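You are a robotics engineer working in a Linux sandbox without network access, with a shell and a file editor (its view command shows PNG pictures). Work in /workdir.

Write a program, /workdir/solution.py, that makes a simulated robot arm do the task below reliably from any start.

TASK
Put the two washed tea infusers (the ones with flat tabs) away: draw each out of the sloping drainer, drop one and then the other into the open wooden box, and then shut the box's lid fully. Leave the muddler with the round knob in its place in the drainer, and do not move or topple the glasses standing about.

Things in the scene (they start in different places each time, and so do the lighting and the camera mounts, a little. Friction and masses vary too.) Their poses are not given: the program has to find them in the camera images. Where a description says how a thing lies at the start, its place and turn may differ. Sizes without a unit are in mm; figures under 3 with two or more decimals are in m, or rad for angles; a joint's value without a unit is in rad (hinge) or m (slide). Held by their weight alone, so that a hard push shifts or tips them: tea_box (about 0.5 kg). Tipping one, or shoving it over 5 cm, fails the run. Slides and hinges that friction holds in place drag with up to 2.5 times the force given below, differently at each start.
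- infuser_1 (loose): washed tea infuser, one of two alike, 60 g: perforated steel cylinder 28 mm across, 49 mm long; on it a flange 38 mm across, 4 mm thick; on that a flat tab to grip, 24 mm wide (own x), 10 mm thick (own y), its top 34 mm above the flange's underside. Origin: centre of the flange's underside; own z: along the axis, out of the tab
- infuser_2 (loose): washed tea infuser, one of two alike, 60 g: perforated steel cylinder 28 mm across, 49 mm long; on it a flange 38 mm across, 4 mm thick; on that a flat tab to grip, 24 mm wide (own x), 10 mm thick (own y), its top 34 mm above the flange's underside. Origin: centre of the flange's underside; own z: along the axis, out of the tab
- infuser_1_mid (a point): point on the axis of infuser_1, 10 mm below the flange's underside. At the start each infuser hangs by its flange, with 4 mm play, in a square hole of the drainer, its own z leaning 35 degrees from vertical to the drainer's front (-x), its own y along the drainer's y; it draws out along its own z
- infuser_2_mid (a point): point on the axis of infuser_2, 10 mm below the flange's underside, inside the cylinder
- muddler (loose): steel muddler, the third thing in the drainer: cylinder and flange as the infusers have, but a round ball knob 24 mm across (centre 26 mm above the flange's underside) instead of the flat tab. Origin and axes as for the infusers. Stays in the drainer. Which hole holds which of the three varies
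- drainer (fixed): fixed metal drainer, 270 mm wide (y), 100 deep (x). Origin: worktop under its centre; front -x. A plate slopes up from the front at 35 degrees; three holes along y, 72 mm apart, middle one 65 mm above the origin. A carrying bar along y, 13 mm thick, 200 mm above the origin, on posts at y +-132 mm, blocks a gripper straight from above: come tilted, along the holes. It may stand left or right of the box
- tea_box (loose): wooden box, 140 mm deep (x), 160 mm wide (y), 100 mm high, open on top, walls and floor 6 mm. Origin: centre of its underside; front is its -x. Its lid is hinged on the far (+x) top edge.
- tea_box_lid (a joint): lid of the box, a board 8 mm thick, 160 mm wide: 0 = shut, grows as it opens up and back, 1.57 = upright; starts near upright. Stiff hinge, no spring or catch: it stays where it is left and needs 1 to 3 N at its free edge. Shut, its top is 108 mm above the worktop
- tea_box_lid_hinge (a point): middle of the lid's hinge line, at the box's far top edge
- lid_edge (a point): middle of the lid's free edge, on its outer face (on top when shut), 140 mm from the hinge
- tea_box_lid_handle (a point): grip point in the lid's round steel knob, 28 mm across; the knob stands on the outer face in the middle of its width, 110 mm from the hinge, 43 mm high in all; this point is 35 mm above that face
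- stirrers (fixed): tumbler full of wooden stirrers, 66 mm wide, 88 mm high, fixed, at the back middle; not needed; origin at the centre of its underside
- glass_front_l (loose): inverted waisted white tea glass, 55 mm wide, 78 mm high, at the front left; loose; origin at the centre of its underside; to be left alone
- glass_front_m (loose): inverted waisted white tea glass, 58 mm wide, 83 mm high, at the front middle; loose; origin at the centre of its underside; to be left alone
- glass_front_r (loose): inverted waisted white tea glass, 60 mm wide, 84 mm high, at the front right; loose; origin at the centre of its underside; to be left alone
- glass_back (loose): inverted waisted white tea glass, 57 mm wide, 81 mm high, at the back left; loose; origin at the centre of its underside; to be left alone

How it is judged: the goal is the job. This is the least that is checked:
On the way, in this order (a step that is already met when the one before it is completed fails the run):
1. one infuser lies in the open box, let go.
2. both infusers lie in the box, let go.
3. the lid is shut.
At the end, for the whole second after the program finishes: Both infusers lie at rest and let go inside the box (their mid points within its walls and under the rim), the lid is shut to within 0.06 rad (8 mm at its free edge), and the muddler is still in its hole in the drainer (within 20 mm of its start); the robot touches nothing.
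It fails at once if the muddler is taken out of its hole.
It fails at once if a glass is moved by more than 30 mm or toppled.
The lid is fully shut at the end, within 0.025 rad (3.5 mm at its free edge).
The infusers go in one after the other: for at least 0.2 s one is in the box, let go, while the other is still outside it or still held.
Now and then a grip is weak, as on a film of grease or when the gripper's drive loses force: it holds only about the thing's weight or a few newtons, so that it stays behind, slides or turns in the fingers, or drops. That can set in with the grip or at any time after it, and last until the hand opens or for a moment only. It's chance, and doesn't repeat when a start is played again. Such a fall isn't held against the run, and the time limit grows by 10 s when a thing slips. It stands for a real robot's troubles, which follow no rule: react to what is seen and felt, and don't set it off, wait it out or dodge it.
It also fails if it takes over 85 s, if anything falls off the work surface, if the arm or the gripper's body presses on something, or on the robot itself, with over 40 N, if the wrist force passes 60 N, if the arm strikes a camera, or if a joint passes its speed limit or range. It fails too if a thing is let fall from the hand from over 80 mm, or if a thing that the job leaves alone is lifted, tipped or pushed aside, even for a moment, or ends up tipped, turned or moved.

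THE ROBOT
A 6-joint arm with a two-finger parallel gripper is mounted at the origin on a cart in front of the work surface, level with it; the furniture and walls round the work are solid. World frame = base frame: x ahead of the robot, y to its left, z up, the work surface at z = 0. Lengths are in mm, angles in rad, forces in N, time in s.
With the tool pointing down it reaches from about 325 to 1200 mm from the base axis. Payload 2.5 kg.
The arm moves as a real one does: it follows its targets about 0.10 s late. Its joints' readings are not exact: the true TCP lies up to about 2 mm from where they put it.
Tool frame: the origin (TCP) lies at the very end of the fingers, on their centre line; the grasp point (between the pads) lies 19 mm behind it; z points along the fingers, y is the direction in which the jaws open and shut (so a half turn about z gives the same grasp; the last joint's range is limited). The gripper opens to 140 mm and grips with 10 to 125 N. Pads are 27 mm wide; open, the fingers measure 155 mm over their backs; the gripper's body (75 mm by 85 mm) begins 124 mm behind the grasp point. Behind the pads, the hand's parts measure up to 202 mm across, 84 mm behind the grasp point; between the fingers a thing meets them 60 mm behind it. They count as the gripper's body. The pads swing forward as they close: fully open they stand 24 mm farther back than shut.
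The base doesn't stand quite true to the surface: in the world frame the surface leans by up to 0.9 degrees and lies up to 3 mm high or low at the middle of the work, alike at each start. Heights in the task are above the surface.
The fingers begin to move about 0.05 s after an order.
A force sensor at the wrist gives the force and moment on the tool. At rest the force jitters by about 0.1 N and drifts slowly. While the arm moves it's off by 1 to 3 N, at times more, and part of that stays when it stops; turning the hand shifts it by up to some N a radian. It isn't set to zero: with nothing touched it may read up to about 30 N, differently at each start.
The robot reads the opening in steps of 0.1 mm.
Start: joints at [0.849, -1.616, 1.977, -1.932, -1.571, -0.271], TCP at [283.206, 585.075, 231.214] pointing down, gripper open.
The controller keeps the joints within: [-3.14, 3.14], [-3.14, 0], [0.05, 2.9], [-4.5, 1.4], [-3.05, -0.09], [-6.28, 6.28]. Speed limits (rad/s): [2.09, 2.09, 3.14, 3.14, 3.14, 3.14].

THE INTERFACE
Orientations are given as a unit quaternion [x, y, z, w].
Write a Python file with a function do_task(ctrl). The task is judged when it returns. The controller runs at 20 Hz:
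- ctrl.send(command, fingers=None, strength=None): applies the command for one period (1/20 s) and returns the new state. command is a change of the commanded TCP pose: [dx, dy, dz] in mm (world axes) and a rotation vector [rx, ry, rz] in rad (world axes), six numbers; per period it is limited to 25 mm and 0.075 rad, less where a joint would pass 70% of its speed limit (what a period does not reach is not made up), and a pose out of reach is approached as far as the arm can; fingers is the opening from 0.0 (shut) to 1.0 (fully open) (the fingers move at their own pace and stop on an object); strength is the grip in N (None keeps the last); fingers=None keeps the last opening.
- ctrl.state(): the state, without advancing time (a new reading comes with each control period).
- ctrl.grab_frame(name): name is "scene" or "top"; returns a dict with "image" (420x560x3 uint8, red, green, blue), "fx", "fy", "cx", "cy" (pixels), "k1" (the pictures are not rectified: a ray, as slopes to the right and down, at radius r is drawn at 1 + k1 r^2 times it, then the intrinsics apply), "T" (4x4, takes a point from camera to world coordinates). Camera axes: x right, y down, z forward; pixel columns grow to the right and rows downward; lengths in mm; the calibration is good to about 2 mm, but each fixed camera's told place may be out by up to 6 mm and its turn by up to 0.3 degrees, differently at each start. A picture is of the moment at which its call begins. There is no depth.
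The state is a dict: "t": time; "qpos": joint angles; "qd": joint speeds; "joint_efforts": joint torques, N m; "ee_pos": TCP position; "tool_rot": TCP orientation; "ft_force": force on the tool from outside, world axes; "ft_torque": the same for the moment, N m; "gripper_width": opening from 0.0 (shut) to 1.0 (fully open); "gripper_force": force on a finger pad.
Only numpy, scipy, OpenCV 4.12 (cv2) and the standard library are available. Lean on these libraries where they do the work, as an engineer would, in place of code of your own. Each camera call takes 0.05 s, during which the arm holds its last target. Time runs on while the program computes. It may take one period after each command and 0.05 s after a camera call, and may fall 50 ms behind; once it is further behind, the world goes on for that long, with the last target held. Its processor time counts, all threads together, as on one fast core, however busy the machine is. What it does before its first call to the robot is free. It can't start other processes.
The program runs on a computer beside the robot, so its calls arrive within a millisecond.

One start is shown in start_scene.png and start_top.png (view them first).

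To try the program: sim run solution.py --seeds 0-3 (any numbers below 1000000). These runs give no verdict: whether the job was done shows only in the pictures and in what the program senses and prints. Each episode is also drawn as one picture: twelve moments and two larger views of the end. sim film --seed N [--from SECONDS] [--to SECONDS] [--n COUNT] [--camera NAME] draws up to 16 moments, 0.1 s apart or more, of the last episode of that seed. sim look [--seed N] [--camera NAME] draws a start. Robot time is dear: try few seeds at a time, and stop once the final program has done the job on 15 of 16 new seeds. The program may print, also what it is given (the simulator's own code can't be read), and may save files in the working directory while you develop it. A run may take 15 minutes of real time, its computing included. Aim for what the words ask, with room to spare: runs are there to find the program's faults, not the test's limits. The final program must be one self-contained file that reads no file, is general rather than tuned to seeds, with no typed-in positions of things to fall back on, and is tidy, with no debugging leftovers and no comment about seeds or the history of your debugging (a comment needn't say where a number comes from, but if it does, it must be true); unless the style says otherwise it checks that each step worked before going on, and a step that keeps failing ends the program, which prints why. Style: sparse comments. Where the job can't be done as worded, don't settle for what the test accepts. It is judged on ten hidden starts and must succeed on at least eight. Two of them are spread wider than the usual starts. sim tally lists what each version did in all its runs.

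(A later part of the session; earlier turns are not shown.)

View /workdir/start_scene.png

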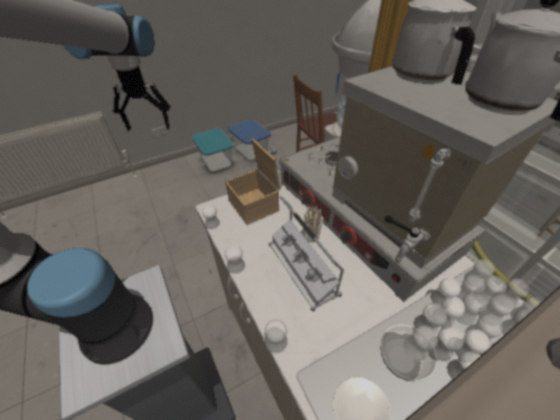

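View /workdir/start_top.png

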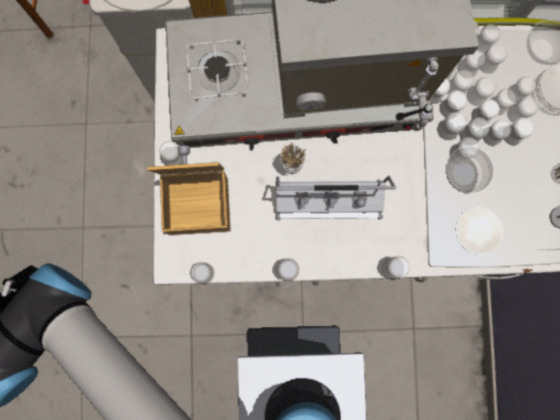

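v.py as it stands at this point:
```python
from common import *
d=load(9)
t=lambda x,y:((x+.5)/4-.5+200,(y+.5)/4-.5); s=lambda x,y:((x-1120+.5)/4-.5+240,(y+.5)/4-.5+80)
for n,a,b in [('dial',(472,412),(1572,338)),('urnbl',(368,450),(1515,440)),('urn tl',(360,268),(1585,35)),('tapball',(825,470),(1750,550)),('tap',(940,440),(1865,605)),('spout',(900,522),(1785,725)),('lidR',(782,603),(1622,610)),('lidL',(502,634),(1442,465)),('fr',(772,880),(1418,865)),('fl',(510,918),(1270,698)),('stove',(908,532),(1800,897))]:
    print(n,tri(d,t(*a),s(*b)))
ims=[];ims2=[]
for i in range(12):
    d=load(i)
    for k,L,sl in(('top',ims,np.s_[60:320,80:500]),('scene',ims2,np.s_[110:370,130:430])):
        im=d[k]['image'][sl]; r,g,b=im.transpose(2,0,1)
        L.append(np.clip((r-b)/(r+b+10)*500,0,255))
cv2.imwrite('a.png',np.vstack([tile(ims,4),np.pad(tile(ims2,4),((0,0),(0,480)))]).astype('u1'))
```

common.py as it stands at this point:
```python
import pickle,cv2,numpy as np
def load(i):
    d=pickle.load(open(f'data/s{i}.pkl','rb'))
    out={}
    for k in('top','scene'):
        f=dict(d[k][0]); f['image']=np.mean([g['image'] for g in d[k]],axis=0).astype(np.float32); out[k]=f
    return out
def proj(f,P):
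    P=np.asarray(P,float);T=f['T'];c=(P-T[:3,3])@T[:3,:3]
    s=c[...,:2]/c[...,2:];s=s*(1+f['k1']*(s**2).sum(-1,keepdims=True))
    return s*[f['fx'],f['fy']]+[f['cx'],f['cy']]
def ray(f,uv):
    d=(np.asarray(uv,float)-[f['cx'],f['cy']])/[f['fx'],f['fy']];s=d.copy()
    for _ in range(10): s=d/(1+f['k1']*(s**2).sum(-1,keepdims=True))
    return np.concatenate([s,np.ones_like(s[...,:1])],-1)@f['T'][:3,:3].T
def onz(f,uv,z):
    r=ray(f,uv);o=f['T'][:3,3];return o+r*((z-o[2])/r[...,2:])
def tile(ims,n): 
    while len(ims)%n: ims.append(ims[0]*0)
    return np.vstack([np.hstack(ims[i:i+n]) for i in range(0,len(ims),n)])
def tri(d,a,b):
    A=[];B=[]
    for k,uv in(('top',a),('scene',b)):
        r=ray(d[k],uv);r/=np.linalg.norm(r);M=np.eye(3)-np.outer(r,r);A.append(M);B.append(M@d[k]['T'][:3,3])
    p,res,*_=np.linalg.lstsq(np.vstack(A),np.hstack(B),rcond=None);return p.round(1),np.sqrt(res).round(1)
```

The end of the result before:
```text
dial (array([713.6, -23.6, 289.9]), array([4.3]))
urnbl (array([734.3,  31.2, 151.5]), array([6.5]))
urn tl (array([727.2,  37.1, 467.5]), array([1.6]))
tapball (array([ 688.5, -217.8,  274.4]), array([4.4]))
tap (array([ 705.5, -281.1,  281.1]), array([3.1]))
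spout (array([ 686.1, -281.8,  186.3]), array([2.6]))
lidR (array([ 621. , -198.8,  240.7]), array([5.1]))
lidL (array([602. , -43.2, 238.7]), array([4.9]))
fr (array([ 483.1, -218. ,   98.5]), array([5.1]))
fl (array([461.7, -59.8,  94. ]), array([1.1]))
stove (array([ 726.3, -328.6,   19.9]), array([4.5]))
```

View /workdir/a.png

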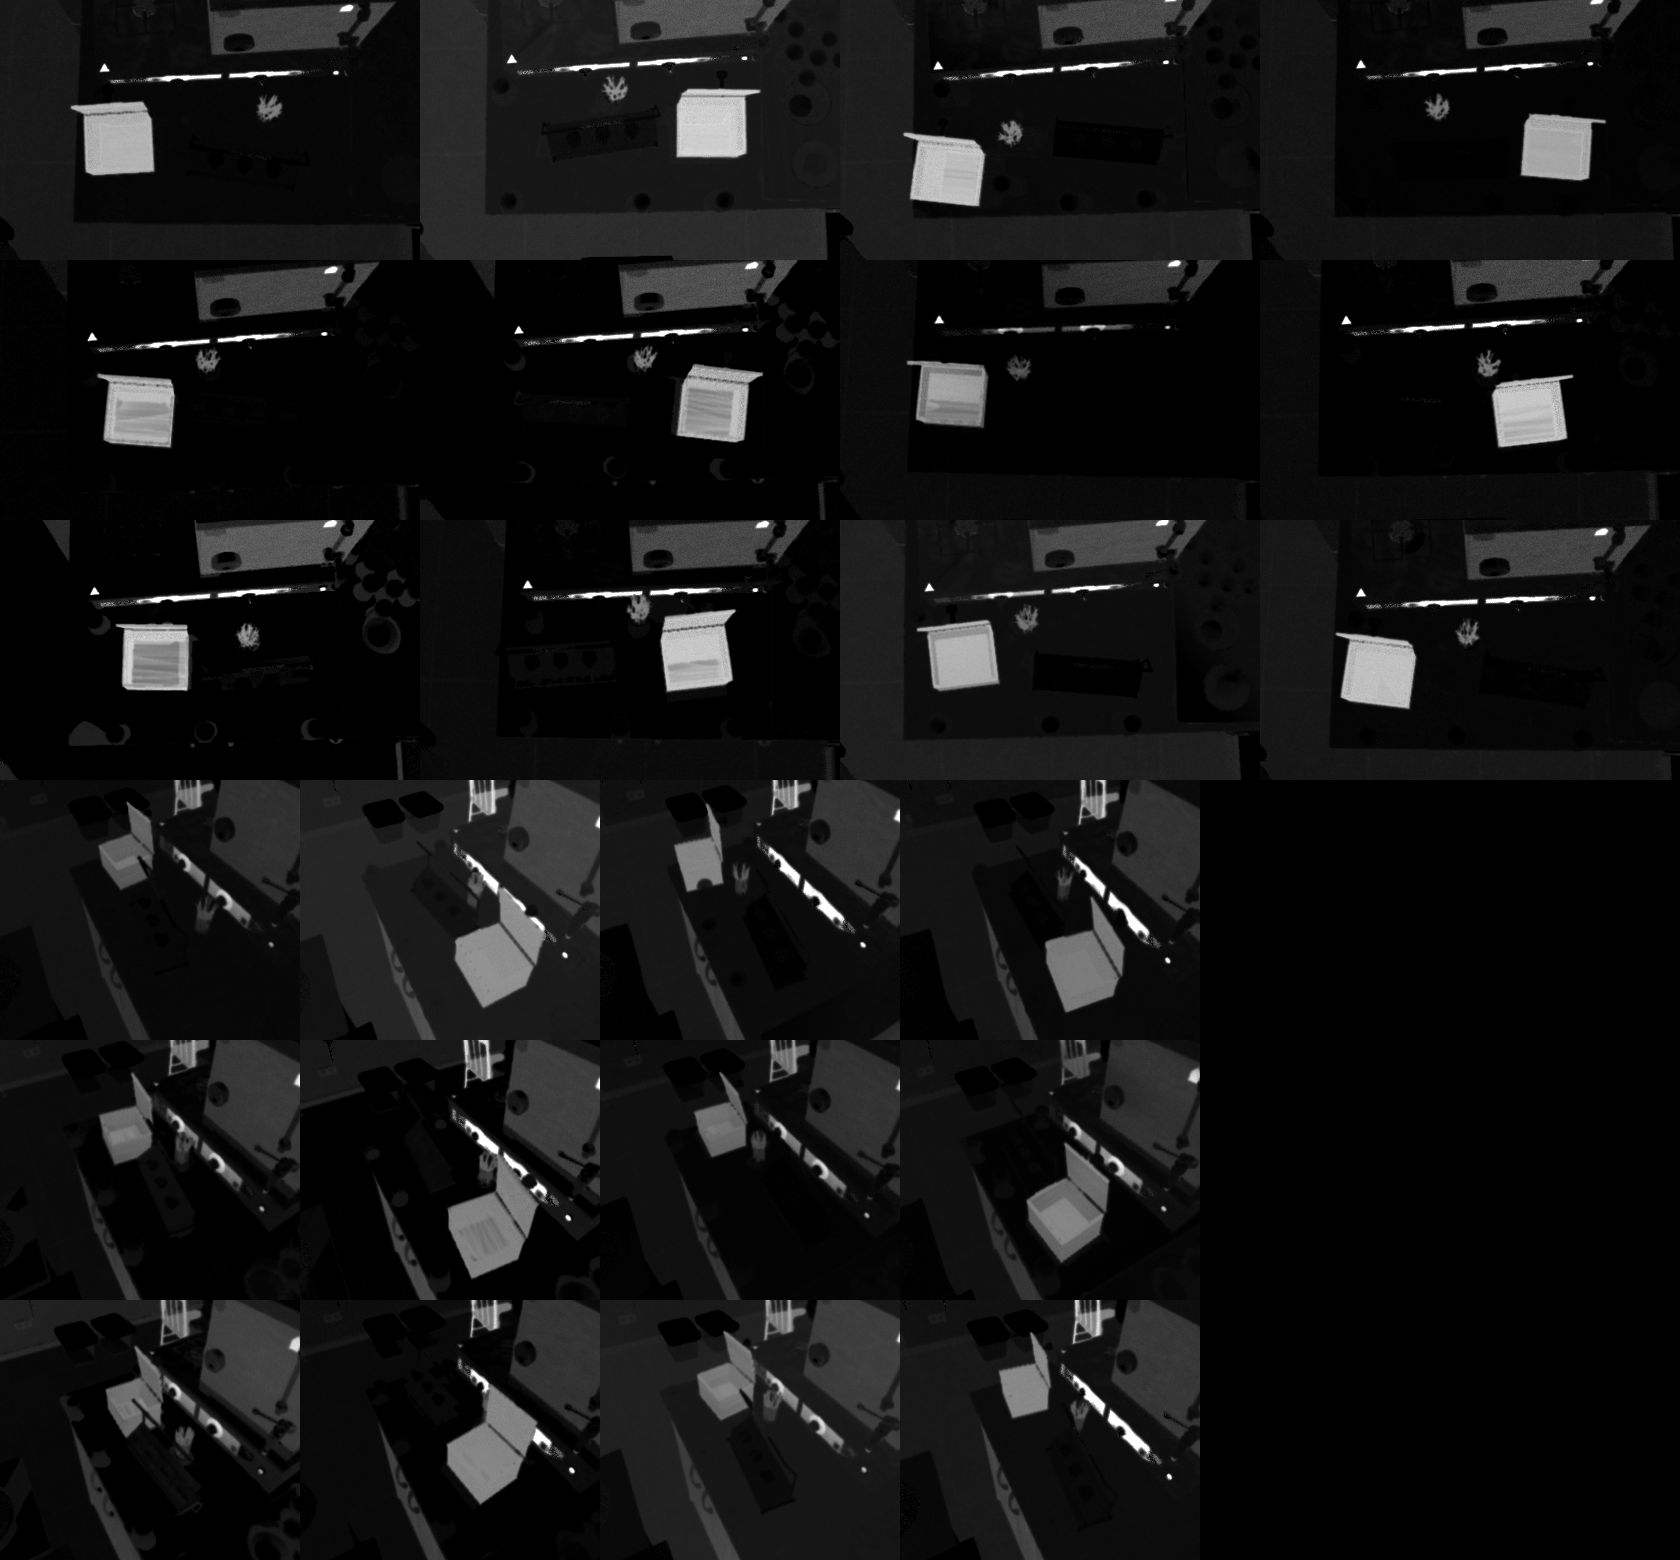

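```bash
cd /workdir; cat > per.py <<'E'
import cv2
import numpy as np
from scipy.ndimage import map_coordinates
from scipy.optimize import least_squares
from scipy.spatial.transform import Rotation
from scipy.special import ndtr

X, Y, Z = np.eye(3)
LEAN = np.radians(35)
BAR_Z, BAR_X = 200.0, 0.0
WORKTOP = (370.0, 720.0, -400.0, 460.0)


class Failure(Exception):
    pass


def rot(axis, angle):
    return Rotation.from_rotvec(np.multiply(axis, angle)).as_matrix()


def unit(v):
    return v / np.linalg.norm(v, axis=-1, keepdims=True)


class Place:
    """A frame standing on the worktop; calling it takes local points to the world."""

    def __init__(self, x, y, yaw, z=0.0):
        self.origin, self.yaw, self.R = np.array([x, y, z]), yaw, rot(Z, yaw)

    def __call__(self, p):
        return np.asarray(p, float) @ self.R.T + self.origin

    def local(self, p):
        return (np.asarray(p, float) - self.origin) @ self.R


class View:
    def __init__(self, frames, shift=(0, 0, 0)):
        f = frames[0]
        self.rgb = np.mean([g["image"] for g in frames], axis=0, dtype=np.float32)
        self.gray = self.rgb.mean(axis=2)
        self.focal, self.centre = np.array([f["fx"], f["fy"]]), np.array([f["cx"], f["cy"]])
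        self.k1, self.R, self.eye = f["k1"], f["T"][:3, :3], f["T"][:3, 3] + shift

    def project(self, points):
        c = (points - self.eye) @ self.R
        s = c[..., :2] / c[..., 2:]
        return s * (1 + self.k1 * (s ** 2).sum(-1, keepdims=True)) * self.focal + self.centre

    def on_level(self, pixels, z):
        s = drawn = (pixels - self.centre) / self.focal
        for _ in range(6):
            s = drawn / (1 + self.k1 * (s ** 2).sum(-1, keepdims=True))
        ray = np.concatenate([s, np.ones_like(s[..., :1])], -1) @ self.R.T
        return self.eye + ray * (z - self.eye[2]) / ray[..., 2:]

    def sample(self, points, image=None):
        uv = self.project(points).astype(np.float32)
        image = self.gray if image is None else image
        return cv2.remap(image, uv[..., 0], uv[..., 1], cv2.INTER_CUBIC, borderMode=cv2.BORDER_REPLICATE)

    def woodiness(self):
        top = self.sample(level_grid(*WORKTOP, 0, 10), self.rgb).reshape(-1, 3)
        r, _, b = (self.rgb / np.median(top, axis=0)).transpose(2, 0, 1)
        return (r - b) / (r + b + 0.05)


def level_grid(x0, x1, y0, y1, z, step):
    x, y = np.meshgrid(np.arange(x0, x1 + 1e-6, step), np.arange(y0, y1 + 1e-6, step), indexing="ij")
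    return np.stack([x, y, np.full_like(x, z)], -1)


def corners(xs, ys, zs):
    return np.array([[x, y, z] for x in xs for y in ys for z in zs], float)


def hull_distance(outline, pixels):
    """Signed distance of pixels from the convex hull of outline, positive outside."""
    a = outline[cv2.convexHull(outline.astype(np.float32), returnPoints=False)[:, 0]]
    edge = unit(np.roll(a, -1, axis=0) - a)
    normal = np.stack([edge[:, 1], -edge[:, 0]], -1)
    return (pixels @ normal.T - (a * normal).sum(-1)).max(axis=1)


def lid_point(angle, along, out=0.0, y=0.0):
    """Box coordinates of a point `along` the lid from its hinge and `out` from its inner face."""
    return np.array([70 - along * np.cos(angle) + out * np.sin(angle), y,
                     100 + along * np.sin(angle) + out * np.cos(angle)])


def box_outline(view, near=None):
    wood = view.woodiness()
    mask = cv2.morphologyEx((wood > 0.16).astype(np.uint8), cv2.MORPH_CLOSE, np.ones((3, 3)))
    solid = cv2.morphologyEx(mask, cv2.MORPH_OPEN, np.ones((11, 11)))
    count, labels, stats, centres = cv2.connectedComponentsWithStats(solid)
    x, y, _ = view.on_level(centres, 80).T
    area = stats[:, cv2.CC_STAT_AREA] * (x > WORKTOP[0]) * (x < WORKTOP[1]) * (y > WORKTOP[2]) * (y < WORKTOP[3])
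    best = 1 + np.argmax(area[1:]) if count > 1 else 0
    if not best or area[best] < 800:
        raise Failure("the box is not in sight")
    blob = mask & cv2.dilate((labels == best).astype(np.uint8), np.ones((31, 31)))
    contour = max(cv2.findContours(blob, cv2.RETR_EXTERNAL, cv2.CHAIN_APPROX_NONE)[0], key=len)
    return contour[:, 0].astype(float), view.on_level(centres[best], 80)


def box_hulls(view, p):
    box = Place(*p[:3])
    lid = [lid_point(p[3], a, o, y) for a in (0, 140) for o in (0, 8) for y in (-80, 80)]
    return view.project(box(corners((-70, 70), (-80, 80), (0, 100)))), view.project(box(lid))


def find_box(view, lid_guesses=(1.4, 1.7)):
    """Fits the outline of box and lid; returns the box's place and the lid's angle."""
    pixels, centre = box_outline(view)

    def misfit(p):
        return np.minimum(*[hull_distance(h, pixels) for h in box_hulls(view, p)]) - p[4]

    fits = [least_squares(misfit, [centre[0] - 8, centre[1], yaw, lid, 0], loss="cauchy", f_scale=0.7,
                          x_scale=[2, 2, 0.03, 0.02, 1], max_nfev=30)
            for yaw in (-0.2, 0.2) for lid in lid_guesses]
    fit = min(fits, key=lambda f: f.cost)
    print('box',fit.x.round(3),np.median(np.abs(fit.fun)).round(2),np.round([f.cost for f in fits],1))
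    if np.median(np.abs(fit.fun)) > 1.0:
        raise Failure("the wooden outline does not fit the box")
    return Place(*fit.x[:3]), fit.x[3]


def find_drainer(view):
    """Finds the drainer by the black sleeve in the middle of its carrying bar."""
    grid = level_grid(*WORKTOP, BAR_Z, 2.0)
    shade = np.log(view.sample(grid).clip(0) + 15)
    best = (-np.inf,)
    cells = level_grid(-70, 70, -70, 70, 0, 2.0)
    for yaw in np.arange(-0.6, 0.61, 0.06):
        u, v, _ = (cells @ rot(Z, yaw)).transpose(2, 0, 1)

        def mean(u0, u1, v0, v1):
            kernel = ((u >= u0) & (u <= u1) & (v >= v0) & (v <= v1)).astype(np.float32)
            return cv2.filter2D(shade, -1, kernel / kernel.sum())

        around = np.minimum.reduce([mean(10, 18, -45, 45), mean(-18, -10, -45, 45),
                                    mean(-3, 3, 55, 68), mean(-3, 3, -68, -55)])
        score = around - np.maximum(mean(-4, 4, -44, 0), mean(-4, 4, 0, 44))
        at = np.unravel_index(score.argmax(), score.shape)
        best = max(best, (score[at], *grid[at][:2], yaw))
    if best[0] < 0.3:
        raise Failure("the drainer is not in sight")
    patch = Place(*best[1:])(level_grid(-12, 12, -64, 64, BAR_Z, 1.0))
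    seen = view.sample(patch).ravel()
    dark = np.percentile(seen, 15)
    seen = np.clip((seen - dark) / (np.percentile(seen, 60) - dark) / 0.7, 0, 1)

    def misfit(p):
        u, v, _ = Place(*p[:3]).local(patch.reshape(-1, 3)).T
        return 1 - ndtr((p[3] - abs(u)) / 1.3) * ndtr((p[4] - abs(v)) / 1.3) - seen

    p = least_squares(misfit, [*best[1:], 6, 48], loss="soft_l1", f_scale=0.2, x_scale=[1, 1, 0.02, 1, 1]).x
    print('dr',np.round(best,2),p.round(3))
    return Place(*Place(*p[:3])([-BAR_X, 0, 0])[:2], p[2])
E
cat >> common.py <<'E'
def frames(i): return pickle.load(open(f'data/s{i}.pkl','rb'))
E
cat > v.py <<'E'
from common import *
from per import *
import time
ims=[];pat=[]
for i in range(12):
    d=frames(i);v=View(d['top']);t=time.process_time()
    b,a=find_box(v);t1=time.process_time();dr=find_drainer(v);print(t1-t,time.process_time()-t1)
    ax=np.array([-np.sin(LEAN),0,np.cos(LEAN)]);up=np.array([np.cos(LEAN),0,np.sin(LEAN)])
    g=level_grid(-60,60,-150,150,0,.5)[::-1,::-1]
    P=dr(np.array([0,0,65])+4*ax+g[...,:1]*up+g[...,1:2]*Y)
    im=v.sample(P,v.rgb)[...,::-1].copy();pat.append(im.copy())
    for y in(-72,0,72): cv2.circle(im,(300+2*y,120),38,(0,0,255),1)
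    ims.append(im)
m=np.mean(pat,0);m=(m-m.min())/(m.max()-m.min())*255
for y in(-72,0,72): cv2.circle(m,(300+2*y,120),38,(0,0,255),1)
cv2.imwrite('a.png',tile(ims+[m],3).clip(0,255).astype('u1'))
E
python3 v.py
```

View /workdir/a.png

```text
box [ 5.37195e+02  2.51269e+02  6.20000e-02  1.46900e+00 -9.56000e-01] 0.25 [16.1 16.1 16.1 16.1]
dr [ 1.05e+00  6.60e+02  2.18e+02 -6.00e-02] [6.61148e+02 2.09874e+02 5.90000e-02 5.18200e+00 4.84980e+01]
0.18365775500000003 3.2534705290000003
box [ 5.38653e+02 -1.91476e+02 -2.30000e-02  1.43900e+00 -1.23000e+00] 0.15 [10.7 10.7 10.7 10.7]
dr [1.3e+00 5.3e+02 7.4e+01 1.2e-01] [5.28748e+02 7.76950e+01 1.35000e-01 4.98000e+00 4.88330e+01]
0.1447586799999998 2.9590422819999995
box [ 4.48550e+02  2.71921e+02 -1.39000e-01  1.53100e+00 -8.92000e-01] 0.28 [16.4 16.4 16.4 16.4]
dr [ 1.05e+00  5.26e+02 -1.26e+02 -1.20e-01] [ 5.24926e+02 -1.30138e+02 -1.23000e-01  4.90500e+00  4.88490e+01]
0.37311072800000034 2.877172066
box [ 4.99725e+02 -2.00957e+02 -1.03000e-01  1.39600e+00 -1.29300e+00] 0.28 [16.5 16.5 16.5 16.5]
dr [1.16e+00 4.80e+02 6.00e+01 6.00e-02] [4.78971e+02 6.33050e+01 2.80000e-02 5.57300e+00 4.81900e+01]
0.18723976500000106 2.8523534109999993
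box [ 5.15540e+02  1.77112e+02 -1.03000e-01  1.47800e+00 -1.27500e+00] 0.28 [14.7 14.7 14.7 14.7]
dr [ 1.50e+00  5.22e+02 -7.20e+01 -1.20e-01] [ 5.21457e+02 -7.43770e+01 -1.30000e-01  4.95300e+00  4.88000e+01]
0.15272832000000136 2.829630313999999
box [ 5.07050e+02 -1.96448e+02 -1.36000e-01  1.52500e+00 -1.44200e+00] 0.27 [ 14.5  14.5  14.5 146.7]
dr [ 1.36e+00  5.12e+02  1.52e+02 -6.00e-02] [ 5.11507e+02  1.50935e+02 -6.60000e-02  5.10300e+00  4.78060e+01]
0.13971549100000047 2.843556921000001
box [ 5.28840e+02  2.51025e+02 -4.90000e-02 -4.94800e+00 -1.45300e+00] 0.26 [20.  14.6 20.  14.6]
dr [   0.95  594.   -132.     -0.  ] [ 5.93064e+02 -1.33733e+02 -3.20000e-02  5.33000e+00  4.91670e+01]
0.19020996600000117 2.88835087
box [ 4.82746e+02 -1.54302e+02  9.80000e-02  1.46500e+00 -1.13200e+00] 0.26 [12.2 12.2 12.2 12.2]
dr [ 1.29e+00  5.04e+02  1.04e+02 -6.00e-02] [ 5.04577e+02  1.08063e+02 -7.90000e-02  5.09300e+00  4.79170e+01]
0.15210690900000046 2.9317449700000004
box [ 5.44008e+02  1.36012e+02 -4.00000e-02  1.37500e+00 -3.93000e-01] 0.25 [15.7 15.7 15.7 15.7]
dr [ 1.25e+00  4.94e+02 -1.06e+02  6.00e-02] [ 4.95001e+02 -1.11597e+02  8.70000e-02  4.99600e+00  4.80610e+01]
0.17180306599999895 2.8586316640000007
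box [ 5.43296e+02 -1.33673e+02  1.28000e-01  1.57800e+00 -1.43600e+00] 0.28 [17.1 17.1 17.1 17.1]
dr [1.37e+00 5.40e+02 2.08e+02 6.00e-02] [5.40126e+02 2.06568e+02 8.20000e-02 4.94400e+00 4.85450e+01]
0.1890438329999995 3.2155487140000005
box [ 5.39940e+02  2.09663e+02  9.80000e-02  1.38500e+00 -1.19000e+00] 0.24 [11.4 11.4 11.4 11.4]
dr [ 9.40e-01  4.92e+02 -1.02e+02 -1.20e-01] [ 4.91693e+02 -1.01119e+02 -1.05000e-01  5.35200e+00  4.87780e+01]
0.15006649600000088 2.9756326019999975
box [ 5.07662e+02  2.40033e+02 -1.12000e-01  1.45500e+00 -1.32000e+00] 0.27 [15.7 15.7 15.7 15.7]
dr [ 1.35e+00  5.00e+02 -1.50e+02 -1.20e-01] [ 5.01046e+02 -1.47453e+02 -1.39000e-01  5.11800e+00  4.86290e+01]
0.16708419500000105 3.052298342999997
```

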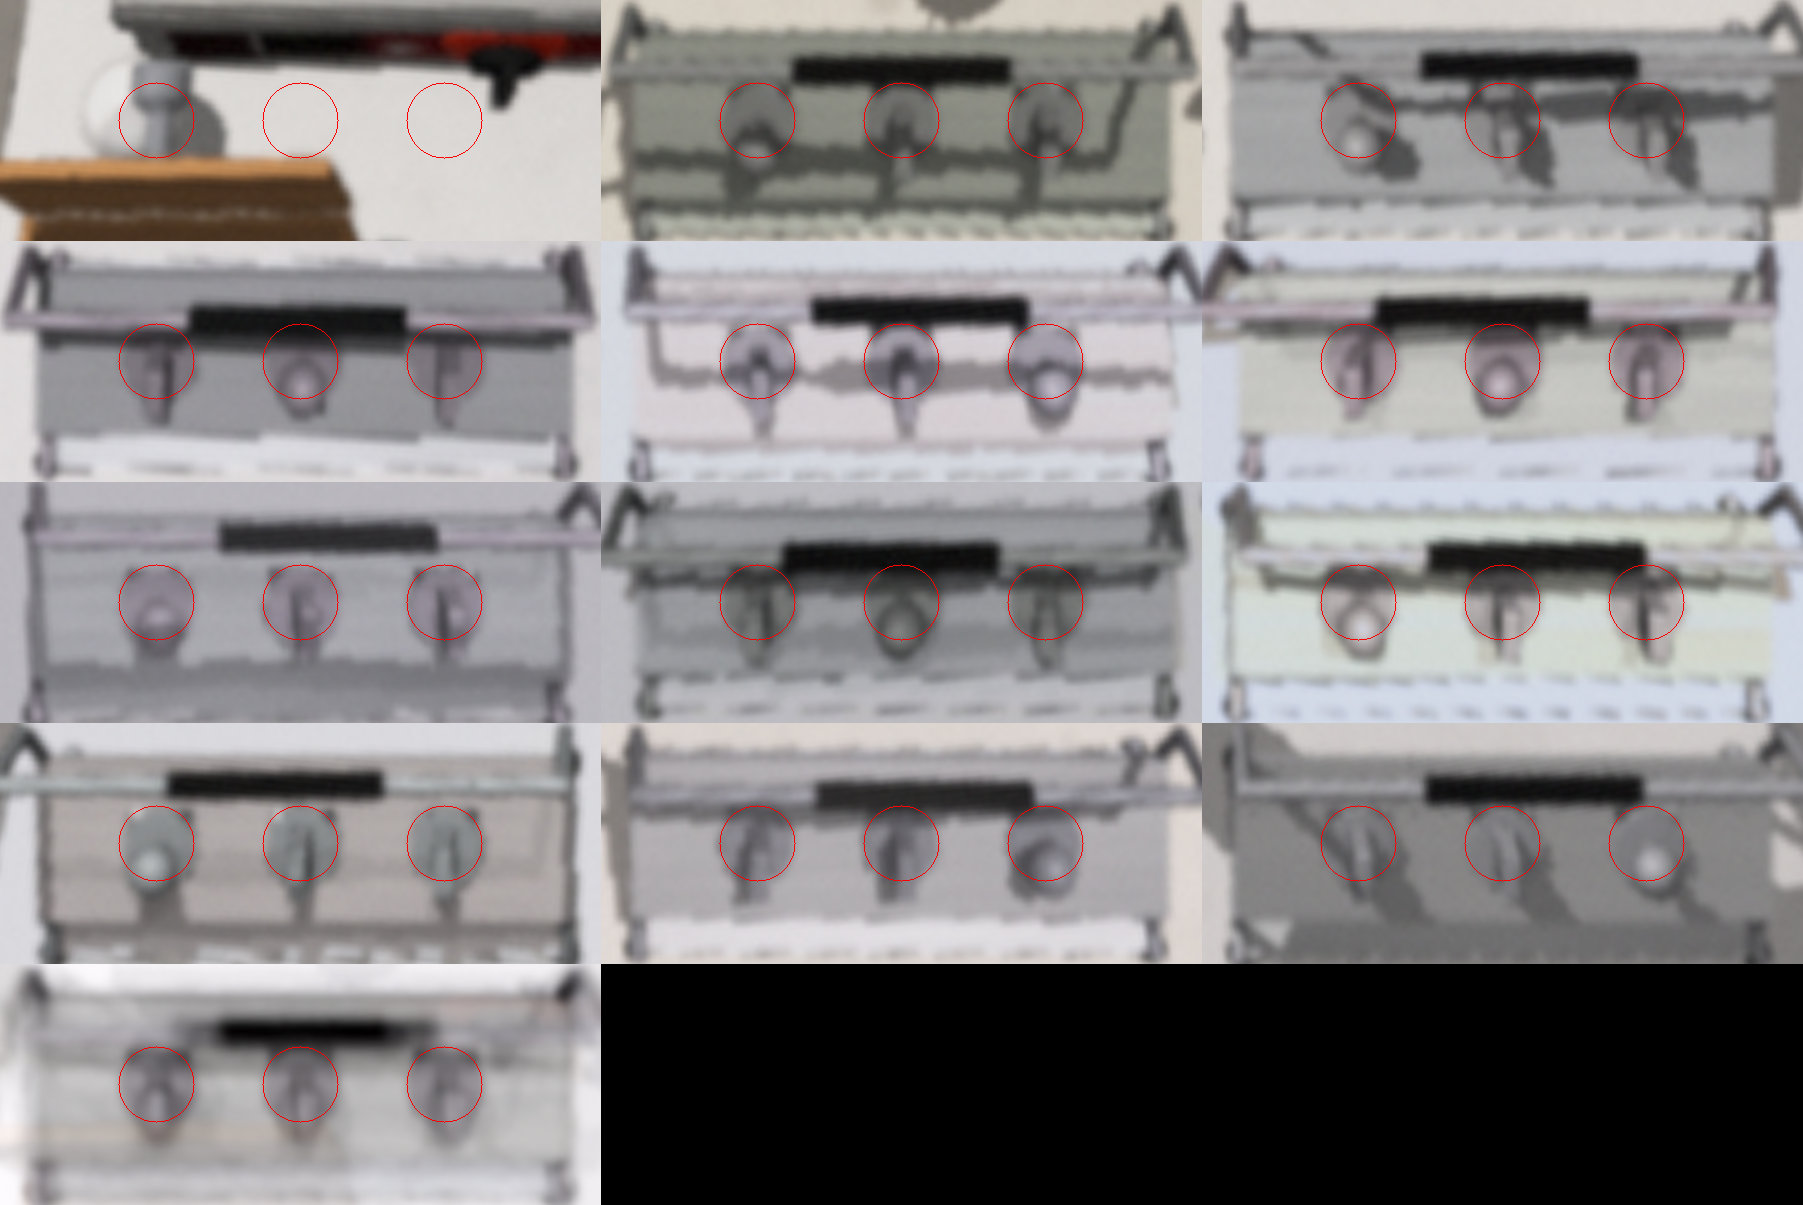

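```bash
cd /workdir; mkdir -p looks; time (for s in $(seq 100 219); do p=$(sim look --seed $s --camera top | sed 's/picture: //'); mv $p looks/$s.png; done); python3 - <<'E'
import re
s=open('/workdir/per.py').read()
a=s.index('def find_drainer');b=s.index('    patch = Place(*best')
s=s[:a]+'''def find_drainer(view, second):
    """Finds the drainer by the black sleeve in the middle of its carrying bar."""
    x0, x1, y0, y1 = WORKTOP
    cells = level_grid(-260, 260, -460, 460, BAR_Z, 3.0)
    best = (-np.inf,)
    for yaw in np.arange(-0.56, 0.57, 0.07):
        grid = Place((x0 + x1) / 2, (y0 + y1) / 2, yaw)(cells)
        shade, shade2 = (np.log(v.sample(grid).clip(0) + 15) for v in (view, second))
        flank, stub, half = cv2.blur(shade, (31, 7)), cv2.blur(shade, (5, 3)), cv2.blur(shade, (15, 3))
        around = np.minimum.reduce([np.roll(flank, 7, 0), np.roll(flank, -7, 0),
                                    np.roll(stub, 20, 1), np.roll(stub, -20, 1)])
        score = around - np.maximum(np.roll(half, 8, 1), np.roll(half, -8, 1))
        score -= (cv2.erode(cv2.blur(shade2, (25, 1)), np.ones((9, 1))) - np.median(shade2) + 0.5).clip(0)
        x, y, _ = grid.transpose(2, 0, 1)
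        score[(x < x0) | (x > x1 - 70) | (y < y0) | (y > y1)] = -np.inf
        at = np.unravel_index(score.argmax(), score.shape)
        best = max(best, (score[at], *grid[at][:2], yaw))
    if best[0] < 0.3:
        raise Failure("the drainer is not in sight")
'''+s[b:]
open('/workdir/per.py','w').write(s)
E
cat > v.py <<'E'
from common import *
from per import *
import time
for i in range(12):
    d=frames(i);v=View(d['top']);t=time.process_time()
    dr=find_drainer(v,View(d['scene']));print(time.process_time()-t)
    sc=View(d['scene']); print(sc.sample(dr(level_grid(-15,15,-30,30,200,3))).mean(1).round(), np.median(sc.sample(level_grid(*WORKTOP,200,5))))
E
python3 v.py
```

```text
dr [ 1.220e+00  4.917e+02 -5.439e+01 -1.400e-01] [ 4.89903e+02 -5.70300e+01 -1.54000e-01  5.29300e+00  4.83150e+01]
0.4470925210000001
[162. 155. 122.  76.  55.  60.  92. 137. 164. 176. 186.] 113.78577
dr [1.200e+00 5.301e+02 7.839e+01 1.400e-01] [5.28746e+02 7.77040e+01 1.35000e-01 5.00900e+00 4.88620e+01]
0.43271024400000013
[179. 185. 185. 168. 130.  80.  41.  34.  60.  99. 132.] 118.30125
dr [ 1.0500e+00  5.2408e+02 -1.2560e+02 -1.4000e-01] [ 5.24948e+02 -1.30143e+02 -1.22000e-01  4.70600e+00  4.86420e+01]
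0.439802856
[133.  69.  29.  41.  96. 159. 192. 199. 200. 200. 200.] 119.45828
dr [  1.2 480.   62.    0. ] [4.78967e+02 6.33060e+01 2.90000e-02 5.59300e+00 4.82060e+01]
0.42782428100000036
[155. 157. 142. 101.  54.  36.  66. 122. 170. 193. 198.] 119.266396
dr [ 1.2900e+00  5.2229e+02 -7.3850e+01 -1.4000e-01] [ 5.21458e+02 -7.43670e+01 -1.30000e-01  4.98000e+00  4.88170e+01]
0.439538652
[157. 159. 162. 149. 113.  68.  47.  60. 107. 158. 179.] 122.938644
dr [ 1.4500e+00  5.1242e+02  1.5158e+02 -7.0000e-02] [ 5.11494e+02  1.50923e+02 -6.60000e-02  5.14700e+00  4.78300e+01]
0.3726888460000004
[160. 153. 139. 115.  81.  47.  37.  64. 106. 140. 154.] 137.75943
dr [   0.89  594.   -130.      0.  ] [ 5.93064e+02 -1.33733e+02 -3.20000e-02  5.33000e+00  4.91670e+01]
0.3759120969999996
[199. 195. 180. 141.  88.  53.  48.  55.  68.  77.  75.] 128.03804
dr [ 1.2700e+00  5.0628e+02  1.0690e+02 -7.0000e-02] [ 5.04522e+02  1.08073e+02 -7.90000e-02  5.25800e+00  4.80470e+01]
0.3493950400000001
[165. 142. 105.  67.  51.  70. 117. 167. 195. 201. 200.] 132.07677
dr [ 1.4000e+00  4.9566e+02 -1.0979e+02  7.0000e-02] [ 4.94975e+02 -1.11598e+02  8.70000e-02  5.07300e+00  4.81250e+01]
0.25941039499999974
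[180. 181. 179. 176. 161. 121.  74.  53.  58.  85. 128.] 128.8946
dr [1.3000e+00 5.3967e+02 2.0606e+02 7.0000e-02] [5.40126e+02 2.06562e+02 8.20000e-02 4.93700e+00 4.85340e+01]
0.35854608999999993
[ 72.  42.  34.  51.  81. 110. 126. 132. 134. 135. 136.] 136.76743
dr [ 8.4000e-01  4.9160e+02 -1.0259e+02 -7.0000e-02] [ 4.91680e+02 -1.01129e+02 -1.06000e-01  5.36500e+00  4.88060e+01]
0.3644319030000007
[155. 154. 153. 156. 135.  85.  57.  57.  81. 122. 144.] 114.48139
dr [ 1.2900e+00  4.9994e+02 -1.4644e+02 -1.4000e-01] [ 5.01043e+02 -1.47453e+02 -1.39000e-01  5.11900e+00  4.86250e+01]
0.25010960600000054
[109. 111. 113. 102.  65.  27.  19.  43.  91. 133. 151.] 100.50066

real	11m56.907s
user	0m6.131s
sys	0m2.375s
```

```bash
cd /workdir; cat > mk.py <<'E'
from common import *
from per import *
import io,contextlib
Ts=[frames(i)['top'][0]['T'] for i in range(12)]
T=np.eye(4);T[:3,3]=np.mean([t[:3,3] for t in Ts],0);T[:3,:3]=Rotation.from_matrix([t[:3,:3] for t in Ts]).mean().as_matrix()
print(T)
f0=frames(0)['top'][0]
S=[]
for s in list(range(12))+list(range(100,220)):
    if s<100: d=frames(s);v=View(d['top']);v2=View(d['scene'])
    else:
        f=dict(f0);f['T']=T;f['image']=cv2.imread(f'looks/{s}.png')[...,::-1];v=v2=View([f])
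    with contextlib.redirect_stdout(io.StringIO()):
        try: b,a=find_box(v);dr=find_drainer(v,v2)
        except Failure as e: import sys;print(s,e,file=sys.stderr);continue
    S.append((s,v,dr,b,a))
pickle.dump(S,open('set.pkl','wb'))
A=np.array([[*dr.origin[:2],dr.yaw,*b.origin[:2],b.yaw,a] for s,v,dr,b,a in S]);np.set_printoptions(suppress=True,precision=2)
print(np.percentile(A,[0,2,10,50,90,98,100],axis=0))
E
python3 mk.py
cat > v.py <<'E'
from common import *
from per import *
S=pickle.load(open('set.pkl','rb'))
ax=np.array([-np.sin(LEAN),0,np.cos(LEAN)]);up=np.array([np.cos(LEAN),0,np.sin(LEAN)])
ims=[]
for s,v,dr,b,a in S:
    g=level_grid(-30,35,-100,100,0,.8)[::-1,::-1]
    im=v.sample(dr(np.array([0,0,65])+26*ax+g),v.rgb)[...,::-1].clip(0,255).astype('u1').copy()
    cv2.putText(im,str(s),(0,12),0,.45,(0,0,255));ims.append(im)
cv2.imwrite('a.png',tile(ims,7))
E
python3 v.py
```

View /workdir/a.png

```text
[[-1.16675929e-02 -9.89788174e-01  1.42067725e-01  3.30091569e+02]
 [-9.99877196e-01  1.00620385e-02 -1.20145046e-02  5.15620810e+01]
 [ 1.04623237e-02 -1.42190459e-01 -9.89784024e-01  1.46786131e+03]
 [ 0.00000000e+00  0.00000000e+00  0.00000000e+00  1.00000000e+00]]
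[[ 451.9  -214.     -0.16  418.08 -221.85   -0.18  -11.26]
 [ 465.39 -169.47   -0.15  430.74 -216.36   -0.15   -7.32]
 [ 479.03 -149.02   -0.13  477.79 -200.63   -0.13   -4.84]
 [ 516.65  -60.11   -0.    518.94  152.85   -0.03    1.42]
 [ 581.48  189.01    0.09  549.6   258.24    0.11    1.55]
 [ 642.21  225.83    0.14  563.59  282.8     0.13    7.63]
 [ 652.46  232.18    0.15  572.44  295.38    0.15    7.72]]
```

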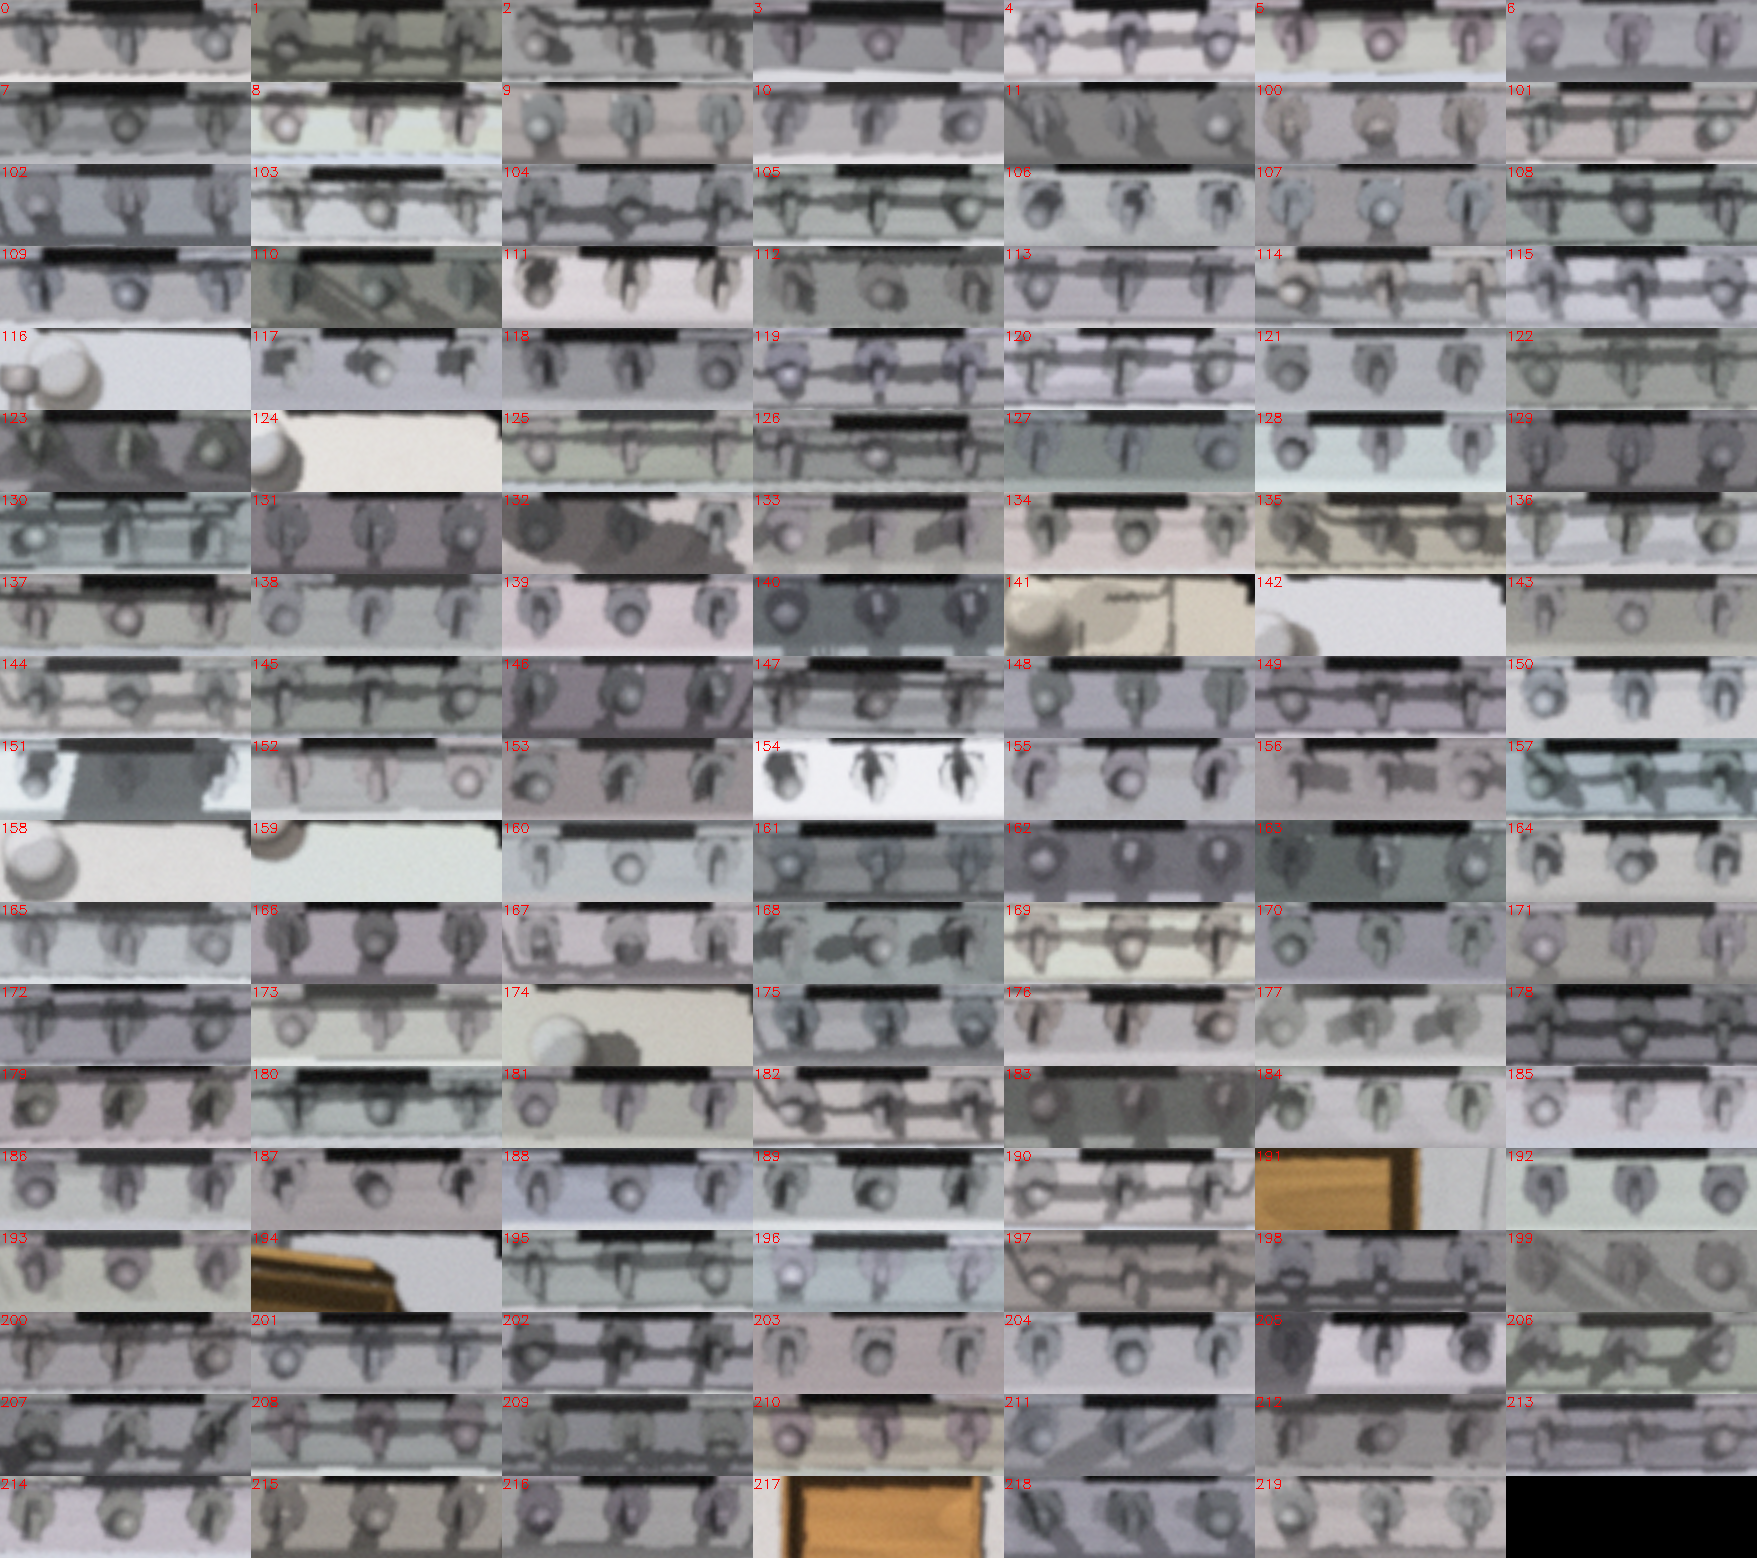

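```bash
cd /workdir; python3 - <<'E'
s=open('/workdir/per.py').read()
s=s.replace('''    best = (-np.inf,)
''','''    tint = np.abs(view.woodiness())
    best = (-np.inf,)
''')
s=s.replace('''        x, y, _ = grid.transpose''','''        score -= 8 * (cv2.blur(view.sample(grid, tint), (51, 11)) - 0.05).clip(0)
        x, y, _ = grid.transpose''')
s=s.replace("return Place(*fit.x[:3]), fit.x[3]","return Place(*fit.x[:3]), (fit.x[3] + 1) % (2 * np.pi) - 1")
s+='''

AXIS = np.array([-np.sin(LEAN), 0, np.cos(LEAN)])
UPHILL = np.array([np.cos(LEAN), 0, np.sin(LEAN)])
HOLES = [np.array([0.0, y, 65.0]) for y in (-72, 0, 72)]


def knob_cues(view, drainer, hole):
    centre = drainer(hole + 26 * AXIS)
    sight = unit(centre - view.eye)
    down = unit(np.cross(sight, drainer.R @ Y))
    across = np.cross(down, sight)
    u, v, _ = level_grid(-24, 24, -24, 24, 0, 1.0).transpose(2, 0, 1)
    shade = np.log(view.sample(centre + u[..., None] * down + v[..., None] * across).clip(0) + 10)
    shade = cv2.GaussianBlur(shade, (0, 0), 0.8)
    gu, gv = np.gradient(shade)
    size = np.sqrt(gu ** 2 + gv ** 2 + 0.012 ** 2)
    gu, gv = gu / size, gv / size
    c, s = gu ** 2 - gv ** 2, 2 * gu * gv
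    k = np.s_[8:-8, 8:-8]
    r, phi = np.hypot(u, v)[k], np.arctan2(v, u)[k]
    def corr(a, w): return cv2.matchTemplate(a.astype('f4'), w.astype('f4'), cv2.TM_CCORR)
    out = []
    for w in (np.exp(-((r - 11) / 2) ** 2), np.exp(-((r - 7) / 2.5) ** 2)):
        w = w / w.sum()
        out.append(corr(c, w * np.cos(2 * phi)) + corr(s, w * np.sin(2 * phi)))
    w = ((abs(v) <= 6) & (abs(u) <= 12))[k] * 1.0
    out.append(corr(c, w / w.sum()))
    return np.array(out), shade
'''
open('/workdir/per.py','w').write(s)
E
python3 mk.py
cat > cl.py <<'E'
from common import *
from per import *
S=pickle.load(open('set.pkl','rb'))
ims=[];R=[]
for s,v,dr,b,a in S:
    F=np.array([knob_cues(v,dr,h)[0] for h in HOLES])[:,:,4:-4,4:-4]
    sc=(F[:,0]+.5*F[:,1]+.7*F[:,2]).max((1,2))
    k=sc.argmax();m=sc[k]-np.sort(sc)[1]
    g=level_grid(-30,35,-100,100,0,.8)[::-1,::-1]
    im=v.sample(dr(np.array([0,0,65])+26*AXIS+g),v.rgb)[...,::-1];im=(im*150/np.percentile(im,70)).clip(0,255).astype('u1').copy()
    cv2.putText(im,'%d %.2f'%(s,m),(0,12),0,.45,(0,0,255));cv2.circle(im,(int(125-(k-1)*90),76),4,(0,255,0),-1);R.append((m,s,im,k))
R.sort(key=lambda r:r[0])
pickle.dump({r[1]:r[3] for r in R},open('lab0.pkl','wb'))
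cv2.imwrite('a.png',tile([r[2] for r in R],7))
E
python3 cl.py
```

View /workdir/a.png

```text
[[-1.16675929e-02 -9.89788174e-01  1.42067725e-01  3.30091569e+02]
 [-9.99877196e-01  1.00620385e-02 -1.20145046e-02  5.15620810e+01]
 [ 1.04623237e-02 -1.42190459e-01 -9.89784024e-01  1.46786131e+03]
 [ 0.00000000e+00  0.00000000e+00  0.00000000e+00  1.00000000e+00]]
[[ 451.9  -179.     -0.16  418.08 -221.85   -0.18    1.27]
 [ 465.28 -167.85   -0.15  430.52 -215.23   -0.15    1.3 ]
 [ 478.97 -148.25   -0.13  477.44 -197.65   -0.13    1.34]
 [ 515.63  -60.12   -0.01  518.88  160.36   -0.03    1.44]
 [ 575.52  190.57    0.1   549.5   258.48    0.11    1.54]
 [ 642.36  225.89    0.14  562.57  282.94    0.13    1.57]
 [ 652.46  232.18    0.15  572.44  295.38    0.15    1.59]]
151 the drainer is not in sight
```

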